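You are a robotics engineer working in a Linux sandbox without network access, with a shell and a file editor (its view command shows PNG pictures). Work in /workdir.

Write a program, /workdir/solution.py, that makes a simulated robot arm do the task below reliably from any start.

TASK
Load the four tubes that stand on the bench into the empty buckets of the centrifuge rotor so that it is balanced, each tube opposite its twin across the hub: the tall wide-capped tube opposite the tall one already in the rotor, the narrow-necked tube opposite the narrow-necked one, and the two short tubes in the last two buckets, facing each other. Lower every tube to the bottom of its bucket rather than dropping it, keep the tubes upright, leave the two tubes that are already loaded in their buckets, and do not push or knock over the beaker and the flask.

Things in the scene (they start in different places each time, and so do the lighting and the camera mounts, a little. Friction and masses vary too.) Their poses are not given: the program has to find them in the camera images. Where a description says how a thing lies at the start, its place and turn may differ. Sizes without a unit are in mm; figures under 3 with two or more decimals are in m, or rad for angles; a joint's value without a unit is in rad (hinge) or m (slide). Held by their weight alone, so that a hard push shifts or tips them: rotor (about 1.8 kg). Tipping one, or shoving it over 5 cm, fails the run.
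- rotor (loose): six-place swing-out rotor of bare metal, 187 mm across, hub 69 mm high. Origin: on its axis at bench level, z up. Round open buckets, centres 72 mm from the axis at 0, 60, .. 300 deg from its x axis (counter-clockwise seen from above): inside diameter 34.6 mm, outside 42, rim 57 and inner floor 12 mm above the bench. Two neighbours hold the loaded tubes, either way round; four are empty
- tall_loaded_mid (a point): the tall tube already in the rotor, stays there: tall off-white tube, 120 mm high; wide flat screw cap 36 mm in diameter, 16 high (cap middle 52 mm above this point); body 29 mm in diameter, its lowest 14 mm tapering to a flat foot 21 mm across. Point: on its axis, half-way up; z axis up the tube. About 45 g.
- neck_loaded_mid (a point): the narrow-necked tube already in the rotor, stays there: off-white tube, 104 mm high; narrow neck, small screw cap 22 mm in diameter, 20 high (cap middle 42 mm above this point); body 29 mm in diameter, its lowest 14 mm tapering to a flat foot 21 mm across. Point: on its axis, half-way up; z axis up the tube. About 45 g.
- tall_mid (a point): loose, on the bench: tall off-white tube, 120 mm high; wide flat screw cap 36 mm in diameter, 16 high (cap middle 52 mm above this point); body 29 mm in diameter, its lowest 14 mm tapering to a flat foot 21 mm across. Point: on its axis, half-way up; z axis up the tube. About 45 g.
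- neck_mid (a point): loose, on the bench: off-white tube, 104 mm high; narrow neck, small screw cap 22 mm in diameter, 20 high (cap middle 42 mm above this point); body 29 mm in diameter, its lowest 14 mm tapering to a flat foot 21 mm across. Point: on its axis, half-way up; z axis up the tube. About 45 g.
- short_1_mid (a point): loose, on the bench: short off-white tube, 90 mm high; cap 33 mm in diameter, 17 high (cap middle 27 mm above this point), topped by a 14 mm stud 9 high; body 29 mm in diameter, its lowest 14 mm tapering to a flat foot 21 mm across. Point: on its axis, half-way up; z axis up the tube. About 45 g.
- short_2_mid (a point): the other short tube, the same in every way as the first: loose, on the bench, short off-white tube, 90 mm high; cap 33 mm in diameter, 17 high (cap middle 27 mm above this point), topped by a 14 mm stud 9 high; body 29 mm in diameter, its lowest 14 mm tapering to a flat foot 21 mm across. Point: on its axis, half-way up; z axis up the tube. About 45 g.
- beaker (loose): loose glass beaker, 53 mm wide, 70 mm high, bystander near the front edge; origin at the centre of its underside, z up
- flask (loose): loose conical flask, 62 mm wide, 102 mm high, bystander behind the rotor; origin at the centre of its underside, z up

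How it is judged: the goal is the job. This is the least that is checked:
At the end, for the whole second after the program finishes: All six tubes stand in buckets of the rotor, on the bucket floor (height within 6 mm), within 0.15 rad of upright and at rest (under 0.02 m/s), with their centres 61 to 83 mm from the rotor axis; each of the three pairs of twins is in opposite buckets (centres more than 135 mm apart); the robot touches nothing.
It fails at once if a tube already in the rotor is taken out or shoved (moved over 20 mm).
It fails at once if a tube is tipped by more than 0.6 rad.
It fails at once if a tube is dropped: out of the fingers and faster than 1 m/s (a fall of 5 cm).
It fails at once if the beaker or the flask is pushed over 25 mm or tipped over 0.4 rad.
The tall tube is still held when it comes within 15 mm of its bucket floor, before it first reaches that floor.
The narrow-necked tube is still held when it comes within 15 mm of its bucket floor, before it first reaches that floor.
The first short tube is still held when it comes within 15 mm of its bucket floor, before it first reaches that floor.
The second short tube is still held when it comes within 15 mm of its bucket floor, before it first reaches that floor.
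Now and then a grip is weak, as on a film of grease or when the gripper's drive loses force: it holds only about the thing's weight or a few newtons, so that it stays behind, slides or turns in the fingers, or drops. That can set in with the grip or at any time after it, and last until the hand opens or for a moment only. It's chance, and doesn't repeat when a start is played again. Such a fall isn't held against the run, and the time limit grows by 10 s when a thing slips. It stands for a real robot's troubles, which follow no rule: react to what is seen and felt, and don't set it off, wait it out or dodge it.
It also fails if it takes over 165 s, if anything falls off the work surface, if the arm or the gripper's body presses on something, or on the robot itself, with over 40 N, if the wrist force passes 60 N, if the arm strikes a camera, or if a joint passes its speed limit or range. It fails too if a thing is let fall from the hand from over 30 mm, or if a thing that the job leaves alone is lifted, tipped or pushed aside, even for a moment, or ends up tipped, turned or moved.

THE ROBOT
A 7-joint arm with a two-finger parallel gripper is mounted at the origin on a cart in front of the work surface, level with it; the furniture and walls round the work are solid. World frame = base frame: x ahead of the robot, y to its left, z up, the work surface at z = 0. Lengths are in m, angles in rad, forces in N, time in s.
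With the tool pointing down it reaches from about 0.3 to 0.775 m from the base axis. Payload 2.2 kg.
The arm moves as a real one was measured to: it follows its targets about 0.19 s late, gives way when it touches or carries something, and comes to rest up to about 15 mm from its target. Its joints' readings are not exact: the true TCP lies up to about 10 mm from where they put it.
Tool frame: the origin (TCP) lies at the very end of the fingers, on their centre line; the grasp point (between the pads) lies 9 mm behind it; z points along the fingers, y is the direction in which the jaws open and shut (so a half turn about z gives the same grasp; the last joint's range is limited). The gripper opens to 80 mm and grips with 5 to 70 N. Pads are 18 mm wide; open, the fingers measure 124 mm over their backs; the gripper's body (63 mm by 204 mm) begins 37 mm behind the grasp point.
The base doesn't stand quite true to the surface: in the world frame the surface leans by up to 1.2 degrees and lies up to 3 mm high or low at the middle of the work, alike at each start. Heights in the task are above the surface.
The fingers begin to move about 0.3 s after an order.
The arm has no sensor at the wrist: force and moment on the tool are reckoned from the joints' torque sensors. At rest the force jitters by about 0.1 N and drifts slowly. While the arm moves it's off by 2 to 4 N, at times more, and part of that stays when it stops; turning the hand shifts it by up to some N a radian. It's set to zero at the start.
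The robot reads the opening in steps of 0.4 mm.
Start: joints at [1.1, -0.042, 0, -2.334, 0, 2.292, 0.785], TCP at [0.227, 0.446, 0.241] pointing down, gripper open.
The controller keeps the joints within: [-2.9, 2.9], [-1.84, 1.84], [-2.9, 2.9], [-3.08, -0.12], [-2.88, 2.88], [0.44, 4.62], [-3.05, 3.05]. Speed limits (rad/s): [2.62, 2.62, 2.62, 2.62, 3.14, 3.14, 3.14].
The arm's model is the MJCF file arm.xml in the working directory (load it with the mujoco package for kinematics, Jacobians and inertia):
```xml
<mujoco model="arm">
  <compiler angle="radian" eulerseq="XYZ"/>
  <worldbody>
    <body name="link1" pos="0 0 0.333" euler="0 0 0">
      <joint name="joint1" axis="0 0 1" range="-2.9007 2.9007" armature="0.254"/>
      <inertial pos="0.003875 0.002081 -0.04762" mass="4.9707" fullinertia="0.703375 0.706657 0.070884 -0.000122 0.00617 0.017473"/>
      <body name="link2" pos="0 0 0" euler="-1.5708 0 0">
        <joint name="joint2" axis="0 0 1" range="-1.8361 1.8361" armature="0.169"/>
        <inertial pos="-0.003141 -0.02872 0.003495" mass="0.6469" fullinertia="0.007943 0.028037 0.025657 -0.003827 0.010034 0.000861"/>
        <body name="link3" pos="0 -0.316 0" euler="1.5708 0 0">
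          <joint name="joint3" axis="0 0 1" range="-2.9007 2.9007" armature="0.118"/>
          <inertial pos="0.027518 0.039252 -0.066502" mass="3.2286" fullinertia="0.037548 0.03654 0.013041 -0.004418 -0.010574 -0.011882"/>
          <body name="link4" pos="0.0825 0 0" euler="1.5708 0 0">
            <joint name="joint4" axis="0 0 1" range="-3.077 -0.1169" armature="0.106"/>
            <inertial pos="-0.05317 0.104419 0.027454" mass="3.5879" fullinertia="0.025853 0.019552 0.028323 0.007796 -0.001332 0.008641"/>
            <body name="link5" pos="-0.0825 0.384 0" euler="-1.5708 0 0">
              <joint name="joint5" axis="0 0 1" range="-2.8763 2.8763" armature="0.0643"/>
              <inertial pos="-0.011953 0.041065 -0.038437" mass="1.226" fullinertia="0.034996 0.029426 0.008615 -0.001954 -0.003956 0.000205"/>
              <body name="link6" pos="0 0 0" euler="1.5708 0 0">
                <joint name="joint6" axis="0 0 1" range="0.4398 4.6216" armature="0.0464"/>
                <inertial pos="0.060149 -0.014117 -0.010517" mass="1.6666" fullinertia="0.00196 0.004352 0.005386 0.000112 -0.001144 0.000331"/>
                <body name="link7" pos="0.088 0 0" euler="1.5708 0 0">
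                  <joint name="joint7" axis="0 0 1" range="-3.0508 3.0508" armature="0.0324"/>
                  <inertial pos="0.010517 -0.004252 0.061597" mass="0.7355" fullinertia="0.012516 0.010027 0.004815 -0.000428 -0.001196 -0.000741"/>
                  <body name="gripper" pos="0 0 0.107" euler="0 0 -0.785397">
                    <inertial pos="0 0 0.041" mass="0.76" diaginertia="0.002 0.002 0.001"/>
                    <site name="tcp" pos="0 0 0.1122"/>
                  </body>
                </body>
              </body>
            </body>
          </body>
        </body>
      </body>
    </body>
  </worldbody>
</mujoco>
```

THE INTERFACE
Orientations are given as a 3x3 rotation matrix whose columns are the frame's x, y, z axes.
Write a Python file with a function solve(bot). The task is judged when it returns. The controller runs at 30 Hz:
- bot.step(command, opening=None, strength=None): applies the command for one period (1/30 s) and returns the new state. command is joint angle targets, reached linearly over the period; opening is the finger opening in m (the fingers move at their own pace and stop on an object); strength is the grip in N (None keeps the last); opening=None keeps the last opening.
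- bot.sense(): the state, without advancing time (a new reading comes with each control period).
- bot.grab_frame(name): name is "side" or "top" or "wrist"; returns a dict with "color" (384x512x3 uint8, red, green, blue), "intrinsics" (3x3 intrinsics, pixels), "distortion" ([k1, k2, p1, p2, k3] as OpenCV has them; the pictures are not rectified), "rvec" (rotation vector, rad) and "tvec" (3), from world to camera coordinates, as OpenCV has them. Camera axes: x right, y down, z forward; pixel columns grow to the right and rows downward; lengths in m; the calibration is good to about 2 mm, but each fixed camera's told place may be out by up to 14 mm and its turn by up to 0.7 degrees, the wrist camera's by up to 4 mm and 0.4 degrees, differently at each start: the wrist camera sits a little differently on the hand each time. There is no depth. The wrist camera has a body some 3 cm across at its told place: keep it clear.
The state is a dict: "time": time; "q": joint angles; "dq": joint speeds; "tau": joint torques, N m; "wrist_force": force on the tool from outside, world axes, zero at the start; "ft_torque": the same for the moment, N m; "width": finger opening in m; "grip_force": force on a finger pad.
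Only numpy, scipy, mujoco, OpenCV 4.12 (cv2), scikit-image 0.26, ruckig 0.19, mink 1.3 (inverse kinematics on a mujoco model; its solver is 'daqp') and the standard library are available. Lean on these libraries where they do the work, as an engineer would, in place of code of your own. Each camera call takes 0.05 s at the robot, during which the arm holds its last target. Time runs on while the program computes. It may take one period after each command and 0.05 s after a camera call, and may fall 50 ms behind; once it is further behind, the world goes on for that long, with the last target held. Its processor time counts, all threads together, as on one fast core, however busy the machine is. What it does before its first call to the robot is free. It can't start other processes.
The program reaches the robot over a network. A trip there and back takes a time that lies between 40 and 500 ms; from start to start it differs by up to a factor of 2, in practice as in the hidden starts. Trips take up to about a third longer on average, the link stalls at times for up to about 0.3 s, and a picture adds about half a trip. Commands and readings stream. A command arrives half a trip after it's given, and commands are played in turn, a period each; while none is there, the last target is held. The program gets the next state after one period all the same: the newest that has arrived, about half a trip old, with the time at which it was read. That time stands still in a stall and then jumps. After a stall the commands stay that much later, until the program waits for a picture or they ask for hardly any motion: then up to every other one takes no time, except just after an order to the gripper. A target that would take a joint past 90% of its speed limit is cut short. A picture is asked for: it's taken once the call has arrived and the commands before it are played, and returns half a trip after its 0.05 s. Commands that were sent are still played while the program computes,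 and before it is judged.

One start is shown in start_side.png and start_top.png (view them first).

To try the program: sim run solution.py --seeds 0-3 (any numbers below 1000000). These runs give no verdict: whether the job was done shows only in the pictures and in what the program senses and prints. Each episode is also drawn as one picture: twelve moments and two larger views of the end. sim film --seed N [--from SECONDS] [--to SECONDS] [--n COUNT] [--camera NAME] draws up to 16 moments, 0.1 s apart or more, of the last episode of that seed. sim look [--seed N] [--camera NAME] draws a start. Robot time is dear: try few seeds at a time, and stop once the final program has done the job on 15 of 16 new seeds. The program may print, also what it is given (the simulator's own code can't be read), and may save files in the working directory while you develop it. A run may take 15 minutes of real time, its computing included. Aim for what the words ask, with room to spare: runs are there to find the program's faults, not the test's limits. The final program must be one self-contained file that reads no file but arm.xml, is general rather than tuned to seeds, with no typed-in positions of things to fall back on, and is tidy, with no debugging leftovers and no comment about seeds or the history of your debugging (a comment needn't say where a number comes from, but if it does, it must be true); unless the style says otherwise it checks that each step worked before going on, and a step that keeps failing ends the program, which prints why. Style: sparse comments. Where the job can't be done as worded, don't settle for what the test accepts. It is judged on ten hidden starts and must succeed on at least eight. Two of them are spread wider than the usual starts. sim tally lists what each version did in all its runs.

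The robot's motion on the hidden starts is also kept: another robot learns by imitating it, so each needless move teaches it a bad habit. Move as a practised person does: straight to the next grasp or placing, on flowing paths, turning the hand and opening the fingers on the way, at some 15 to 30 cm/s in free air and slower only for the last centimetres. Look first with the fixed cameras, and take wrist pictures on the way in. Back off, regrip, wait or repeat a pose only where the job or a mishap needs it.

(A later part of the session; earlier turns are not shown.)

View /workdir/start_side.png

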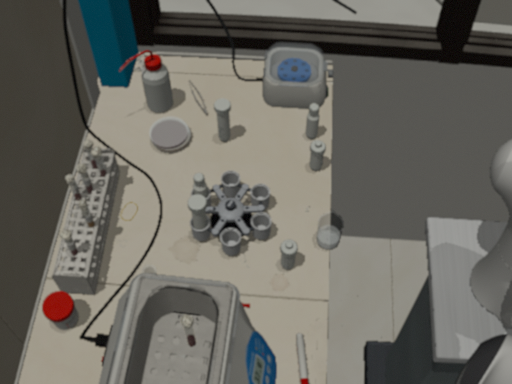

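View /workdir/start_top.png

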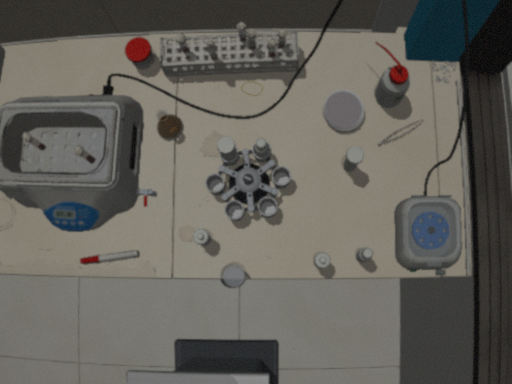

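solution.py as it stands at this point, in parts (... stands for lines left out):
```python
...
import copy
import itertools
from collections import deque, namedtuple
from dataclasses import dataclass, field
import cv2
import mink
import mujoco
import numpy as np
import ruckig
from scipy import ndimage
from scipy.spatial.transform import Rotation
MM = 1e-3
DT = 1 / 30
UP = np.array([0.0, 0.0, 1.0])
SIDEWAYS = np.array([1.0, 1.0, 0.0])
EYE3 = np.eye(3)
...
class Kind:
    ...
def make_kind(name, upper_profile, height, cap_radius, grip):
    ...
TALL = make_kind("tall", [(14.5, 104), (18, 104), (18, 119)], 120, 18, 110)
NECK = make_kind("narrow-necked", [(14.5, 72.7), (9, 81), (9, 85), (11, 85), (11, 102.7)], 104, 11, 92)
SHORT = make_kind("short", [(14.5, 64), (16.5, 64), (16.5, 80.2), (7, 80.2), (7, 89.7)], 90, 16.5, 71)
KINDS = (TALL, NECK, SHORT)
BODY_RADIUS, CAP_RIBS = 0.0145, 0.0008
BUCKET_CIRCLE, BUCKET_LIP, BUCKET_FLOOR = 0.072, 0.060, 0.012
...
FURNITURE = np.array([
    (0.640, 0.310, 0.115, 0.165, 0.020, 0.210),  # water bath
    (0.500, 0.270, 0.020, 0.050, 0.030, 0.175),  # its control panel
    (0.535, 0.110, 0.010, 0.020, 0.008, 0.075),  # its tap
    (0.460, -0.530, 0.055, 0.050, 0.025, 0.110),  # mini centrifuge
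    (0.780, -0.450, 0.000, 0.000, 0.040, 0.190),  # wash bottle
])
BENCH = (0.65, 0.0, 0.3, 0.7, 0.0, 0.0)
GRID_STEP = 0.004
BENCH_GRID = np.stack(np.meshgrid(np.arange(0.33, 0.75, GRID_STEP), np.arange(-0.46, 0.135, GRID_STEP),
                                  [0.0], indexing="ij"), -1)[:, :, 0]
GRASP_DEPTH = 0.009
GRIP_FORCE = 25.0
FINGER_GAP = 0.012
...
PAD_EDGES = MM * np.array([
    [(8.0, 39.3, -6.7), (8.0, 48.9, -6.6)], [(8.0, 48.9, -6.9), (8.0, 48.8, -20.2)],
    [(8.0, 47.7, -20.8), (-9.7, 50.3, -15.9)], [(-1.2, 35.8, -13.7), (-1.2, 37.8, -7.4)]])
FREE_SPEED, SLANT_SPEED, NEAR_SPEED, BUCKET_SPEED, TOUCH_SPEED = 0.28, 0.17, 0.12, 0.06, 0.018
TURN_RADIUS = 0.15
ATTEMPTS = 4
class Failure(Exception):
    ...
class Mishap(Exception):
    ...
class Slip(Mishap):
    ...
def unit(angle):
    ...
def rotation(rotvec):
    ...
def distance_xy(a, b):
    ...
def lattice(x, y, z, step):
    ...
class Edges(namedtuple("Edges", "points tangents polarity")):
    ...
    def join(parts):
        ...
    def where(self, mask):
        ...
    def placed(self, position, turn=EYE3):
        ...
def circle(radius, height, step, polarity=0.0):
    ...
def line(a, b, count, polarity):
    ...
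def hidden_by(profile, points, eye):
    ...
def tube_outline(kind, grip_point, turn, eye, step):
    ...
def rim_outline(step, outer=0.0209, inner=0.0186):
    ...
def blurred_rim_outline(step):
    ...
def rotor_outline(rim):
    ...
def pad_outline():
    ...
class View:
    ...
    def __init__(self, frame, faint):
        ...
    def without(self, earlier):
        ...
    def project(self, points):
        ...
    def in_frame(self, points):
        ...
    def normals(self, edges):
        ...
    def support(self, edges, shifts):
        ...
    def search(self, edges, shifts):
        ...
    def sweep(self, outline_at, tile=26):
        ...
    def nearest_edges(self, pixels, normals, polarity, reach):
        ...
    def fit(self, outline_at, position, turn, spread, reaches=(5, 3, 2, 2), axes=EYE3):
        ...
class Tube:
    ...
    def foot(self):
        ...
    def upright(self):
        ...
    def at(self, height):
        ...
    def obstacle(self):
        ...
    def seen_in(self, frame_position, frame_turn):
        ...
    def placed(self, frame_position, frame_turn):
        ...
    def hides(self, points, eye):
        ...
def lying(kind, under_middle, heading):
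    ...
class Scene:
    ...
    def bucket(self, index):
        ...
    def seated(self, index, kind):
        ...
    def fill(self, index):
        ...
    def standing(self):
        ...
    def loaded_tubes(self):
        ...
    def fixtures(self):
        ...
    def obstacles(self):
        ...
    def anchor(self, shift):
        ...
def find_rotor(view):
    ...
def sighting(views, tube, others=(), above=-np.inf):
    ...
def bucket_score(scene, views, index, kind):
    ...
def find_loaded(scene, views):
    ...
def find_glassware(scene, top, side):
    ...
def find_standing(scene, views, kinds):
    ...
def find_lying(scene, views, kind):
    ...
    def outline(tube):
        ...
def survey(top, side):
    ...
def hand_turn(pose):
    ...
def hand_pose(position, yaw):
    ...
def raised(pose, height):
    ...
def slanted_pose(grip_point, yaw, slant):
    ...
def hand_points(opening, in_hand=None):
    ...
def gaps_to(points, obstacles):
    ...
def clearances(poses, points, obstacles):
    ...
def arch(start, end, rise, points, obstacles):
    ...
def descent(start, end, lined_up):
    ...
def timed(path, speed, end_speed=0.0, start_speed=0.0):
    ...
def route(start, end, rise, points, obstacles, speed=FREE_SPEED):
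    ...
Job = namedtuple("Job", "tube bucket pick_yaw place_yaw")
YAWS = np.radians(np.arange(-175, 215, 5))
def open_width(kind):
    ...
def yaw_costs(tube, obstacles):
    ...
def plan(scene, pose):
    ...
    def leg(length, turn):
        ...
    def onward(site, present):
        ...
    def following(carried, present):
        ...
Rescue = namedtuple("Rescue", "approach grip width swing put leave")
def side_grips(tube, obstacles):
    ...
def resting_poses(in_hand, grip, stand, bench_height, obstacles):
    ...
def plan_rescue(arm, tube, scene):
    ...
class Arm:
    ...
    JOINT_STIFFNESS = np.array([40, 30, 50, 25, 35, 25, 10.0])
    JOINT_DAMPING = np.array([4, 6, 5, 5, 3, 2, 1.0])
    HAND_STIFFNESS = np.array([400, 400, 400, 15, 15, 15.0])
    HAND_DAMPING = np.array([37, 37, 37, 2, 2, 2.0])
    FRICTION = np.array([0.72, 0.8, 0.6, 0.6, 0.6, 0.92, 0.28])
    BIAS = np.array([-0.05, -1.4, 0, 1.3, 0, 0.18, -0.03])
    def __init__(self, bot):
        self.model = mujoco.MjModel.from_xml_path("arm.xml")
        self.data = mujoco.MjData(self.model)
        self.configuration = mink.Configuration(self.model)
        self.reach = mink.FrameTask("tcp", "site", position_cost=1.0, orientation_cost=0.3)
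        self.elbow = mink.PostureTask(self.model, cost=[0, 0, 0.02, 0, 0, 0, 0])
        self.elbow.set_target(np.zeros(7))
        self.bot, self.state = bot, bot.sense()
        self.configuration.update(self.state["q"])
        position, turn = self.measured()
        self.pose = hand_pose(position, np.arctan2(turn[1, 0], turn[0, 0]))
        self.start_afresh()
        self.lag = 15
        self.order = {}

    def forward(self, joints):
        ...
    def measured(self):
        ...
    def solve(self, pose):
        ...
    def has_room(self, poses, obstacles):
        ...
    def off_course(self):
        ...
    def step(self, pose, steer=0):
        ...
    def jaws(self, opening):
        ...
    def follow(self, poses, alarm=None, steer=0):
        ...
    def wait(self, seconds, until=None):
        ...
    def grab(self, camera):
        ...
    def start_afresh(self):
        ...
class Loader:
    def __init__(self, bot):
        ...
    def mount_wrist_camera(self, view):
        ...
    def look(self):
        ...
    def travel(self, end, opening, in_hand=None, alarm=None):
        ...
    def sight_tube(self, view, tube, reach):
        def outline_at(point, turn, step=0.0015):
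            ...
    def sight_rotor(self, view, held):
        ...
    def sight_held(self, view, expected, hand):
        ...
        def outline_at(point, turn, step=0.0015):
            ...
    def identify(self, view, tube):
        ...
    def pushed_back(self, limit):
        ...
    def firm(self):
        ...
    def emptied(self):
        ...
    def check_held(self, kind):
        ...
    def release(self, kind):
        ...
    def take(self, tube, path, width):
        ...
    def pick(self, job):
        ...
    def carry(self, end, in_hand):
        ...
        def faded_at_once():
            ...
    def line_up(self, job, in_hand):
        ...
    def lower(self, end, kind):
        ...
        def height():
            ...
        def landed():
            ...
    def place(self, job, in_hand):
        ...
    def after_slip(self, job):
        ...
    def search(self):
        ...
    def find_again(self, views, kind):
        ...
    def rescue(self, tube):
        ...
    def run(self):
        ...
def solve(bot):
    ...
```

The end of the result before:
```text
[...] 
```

```bash
cd /workdir; cat > dev/t10.py <<'E'
import sys,time,pickle,glob,os;sys.path.insert(0,'.')
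from solution import *
np.set_printoptions(precision=2,suppress=True,linewidth=200)
D=pickle.load(open(glob.glob('data/cap_*.pkl')[0],'rb'))
class B:
    def sense(s): return D['state']
for z,sl in ((.016,.75),(.016,.55),(.09,-.8),(.09,-1.0)):
  for p in ([.42,-.1],[.5,-.25],[.6,-.3]):
    row=[]
    for yaw in np.radians(np.arange(-120,200,30)):
        arm=Arm(B());goal=hand_pose([*p,.18],yaw)
        for u in np.linspace(0,1,40): q=arm.solve(arm.pose+u*(goal-arm.pose))
        ps=timed(np.array([goal,slanted_pose(np.r_[p,z],yaw,sl)]),.17)[::3];Q=[q];ms=0
        for a in ps: Q.append(arm.solve(a));ms=max(ms,np.linalg.norm(arm.forward(Q[-1])[0]-a[:3]))
        Q=np.array(Q);lo,hi=arm.model.jnt_range.T;mg=np.minimum(Q-lo,hi-Q).min(0)
        row.append(('M' if ms>.002 else '')+(f'L{mg.argmin()+1}' if mg.min()<.12 else '')+(f'V{np.abs(np.diff(Q,axis=0)).max()*10:.0f}' if np.abs(np.diff(Q,axis=0)).max()>5*DT else '')+f'({arm.data.body("link6").xpos[2]*1e3:.0f})')
    print(z,sl,p,' '.join(r.ljust(12) for r in row))
E
python dev/t10.py
```

```text
0.016 0.75 [0.42, -0.1] ML7V4(208)   ML7V4(208)   ML7V36(234)  ML7V7(208)   ML5V8(230)   V3(228)      V2(226)      (226)        (228)        (230)        (230)       
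0.016 0.75 [0.5, -0.25] L7V2(209)    L7V4(210)    ML7V5(209)   ML7V8(209)   V4(225)      V2(220)      (219)        (222)        (227)        (230)        (228)       
0.016 0.75 [0.6, -0.3] L7(209)      L7(209)      L7V2(210)    ML7V8(209)   V3(213)      (209)        (211)        (216)        MV5(227)     MV3(241)     MV3(231)    
0.016 0.55 [0.42, -0.1] L7V3(225)    L7V3(225)    ML7V22(284)  L7V6(225)    V6(240)      V3(237)      (236)        (237)        (239)        (241)        (241)       
0.016 0.55 [0.5, -0.25] L7(225)      L7(226)      L7V3(226)    ML7V7(225)   V3(228)      (226)        (229)        (234)        (239)        (241)        (240)       
0.016 0.55 [0.6, -0.3] L7(223)      (216)        V2(208)      MV6(196)     V2(206)      (214)        (222)        (230)        (237)        (241)        (239)       
0.09 -0.8 [0.42, -0.1] V2(292)      (293)        (296)        (299)        (299)        (297)        (293)        V2(292)      V3(293)      MV7(298)     ML7V18(174) 
0.09 -0.8 [0.5, -0.25] (285)        (290)        (296)        (300)        (297)        (291)        (286)        V2(284)      V3(288)      ML5V11(297)  ML7V29(174) 
0.09 -0.8 [0.6, -0.3] (277)        (284)        MV3(294)     ML4V11(306)  ML4V6(295)   (285)        (278)        (274)        V3(276)      ML5V8(297)   ML7V28(186) 
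0.09 -1.0 [0.42, -0.1] V2(272)      (272)        (274)        (277)        (277)        (275)        (272)        V2(272)      V3(274)      MV8(277)     ML7V18(130) 
0.09 -1.0 [0.5, -0.25] (265)        (267)        (273)        (278)        (275)        (269)        (265)        V2(266)      V4(272)      ML5V21(275)  ML7V28(130) 
0.09 -1.0 [0.6, -0.3] (256)        (258)        MV19(271)    MV27(207)    ML4V13(282)  (256)        (256)        (257)        V3(264)      ML5V13(273)  ML7V28(133)
```

```bash
cd /workdir; sed -i 's/self.elbow = mink.PostureTask(self.model, cost=\[0, 0, 0.02, 0, 0, 0, 0\])/self.untwist = mink.PostureTask(self.model, cost=[0, 0, 0.004, 0, 0.007, 0, 0])/; s/self\.elbow/self.untwist/g' solution.py; python dev/t10.py; OMP_NUM_THREADS=1 python dev/t9.py
```

```text
0.016 0.75 [0.42, -0.1] ML7V4(208)   MV5(189)     MV11(164)    MV9(117)     MV9(114)     MV11(161)    MV6(187)     MV2(208)     (223)        (229)        (229)       
0.016 0.75 [0.5, -0.25] (198)        (174)        (141)        (110)        (130)        (168)        (193)        (212)        (224)        (230)        (226)       
0.016 0.75 [0.6, -0.3] (195)        (173)        (140)        (110)        (130)        (166)        (191)        (209)        MV4(223)     MV3(241)     MV3(227)    
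0.016 0.55 [0.42, -0.1] L7V2(224)    MV4(204)     MV6(179)     MV5(153)     MV4(152)     MV6(176)     MV4(201)     V2(222)      (235)        (240)        (241)       
0.016 0.55 [0.5, -0.25] (214)        (192)        (165)        (149)        (160)        (186)        (209)        (226)        (237)        (241)        (238)       
0.016 0.55 [0.6, -0.3] (212)        (191)        (166)        (149)        (160)        (185)        (207)        (224)        (236)        (241)        (238)       
0.09 -0.8 [0.42, -0.1] MV10(248)    MV2(275)     (293)        (299)        (299)        (294)        V2(279)      MV8(251)     V3(294)      ML2V36(227)  ML7V12(188) 
0.09 -0.8 [0.5, -0.25] V2(258)      (280)        (293)        (299)        (295)        (284)        (264)        V2(237)      V3(202)      V2(173)      L7V3(188)   
0.09 -0.8 [0.6, -0.3] (256)        (275)        MV3(289)     ML4V11(306)  ML4V6(293)   (279)        (261)        (237)        (202)        (174)        L7(188)     
0.09 -1.0 [0.42, -0.1] MV8(226)     MV2(250)     (269)        (276)        (277)        (270)        MV2(253)     MV8(228)     V4(275)      ML2V12(233)  ML7V12(147) 
0.09 -1.0 [0.5, -0.25] V2(233)      (255)        (269)        (278)        (272)        (258)        (239)        V3(214)      V3(182)      V2(130)      L7V3(147)   
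0.09 -1.0 [0.6, -0.3] (231)        (248)        ML4V12(267)  MV27(207)    ML4V16(268)  (250)        (235)        (212)        (178)        V2(130)      L7(147)     
[ 0.55 -0.28] ['lay', 'lay', 'lay'] 2.5 | [0.45 0.02] ['fail'] 0.1 | [ 0.45 -0.2 ] ['fail'] 0.0 | [ 0.67 -0.38] ['lay', 'lay', 'lay'] 6.6 | [ 0.51 -0.01] ['lay', 'lay', 'lay'] 1.9 | [ 0.61 -0.31] ['fail'] 0.1 | [ 0.65 -0.29] ['stand'] 0.4 | [ 0.53 -0.33] ['stand'] 0.4 | [0.38 0.09] ['lay', 'lay', 'lay'] 6.7 | [0.48 0.07] ['lay', 'lay', 'lay'] 0.8 | [ 0.52 -0.3 ] ['lay', 'lay', 'lay'] 4.6 | [ 0.7  -0.28] ['stand'] 0.2 | [ 0.66 -0.24] ['lay', 'stand'] 1.5 | [0.5  0.03] ['nogrip'] 0.0 | [ 0.62 -0.31] ['stand'] 0.2 | [0.51 0.02] ['lay', 'lay', 'lay'] 1.1 | [ 0.4  -0.27] ['lay', 'stand'] 0.7 | [ 0.61 -0.37] ['lay', 'lay', 'lay'] 1.4 | [ 0.41 -0.3 ] ['stand'] 0.4 | [ 0.62 -0.08] ['nogrip'] 0.0 | [ 0.53 -0.38] ['lay', 'lay', 'lay'] 1.1 | [ 0.48 -0.29] ['fail'] 0.3 | [ 0.46 -0.  ] ['nogrip'] 0.0 | [ 0.54 -0.36] ['lay', 'lay', 'lay'] 0.8 | [ 0.65 -0.24] ['lay', 'stand'] 0.9 | [ 0.5  -0.18] ['nogrip'] 0.0 | [ 0.5  -0.24] ['lay', 'lay', 'lay'] 5.7 | [ 0.58 -0.37] ['lay', 'stand'] 0.6 | [ 0.41 -0.2 ] ['lay', 'lay', 'lay'] 7.4 | [ 0.6  -0.22] ['nogrip'] 0.0 | [ 0.59 -0.06] ['lay', 'stand'] 0.6 | [ 0.37 -0.26] ['fail'] 0.1 | [ 0.42 -0.33] ['stand'] 0.5 | [ 0.4  -0.37] ['fail'] 0.2 | [ 0.41 -0.23] ['nogrip'] 0.0 | [ 0.61 -0.38] ['fail'] 0.1 | [ 0.47 -0.27] ['lay', 'lay', 'lay'] 1.0 | [0.5  0.07] ['nogrip'] 0.0 | [ 0.44 -0.25] ['lay', 'lay', 'lay'] 1.0 | [ 0.52 -0.22] ['nogrip'] 0.0 | [ 0.5  -0.28] ['lay', 'lay', 'lay'] 7.4 | [ 0.58 -0.28] ['lay', 'lay', 'lay'] 9.0 | [ 0.46 -0.02] ['lay', 'lay', 'lay'] 7.9 | [ 0.55 -0.32] ['fail'] 0.4 | [ 0.41 -0.31] ['lay', 'stand'] 1.7 | [ 0.48 -0.25] ['lay', 'lay', 'lay'] 3.8 | [ 0.58 -0.33] ['lay', 'stand'] 0.7 | [ 0.47 -0.23] ['lay', 'lay', 'lay'] 3.3 | Counter({('lay', 'lay', 'lay'): 19, ('fail',): 8, ('nogrip',): 8, ('lay', 'stand'): 7, ('stand',): 6})
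```

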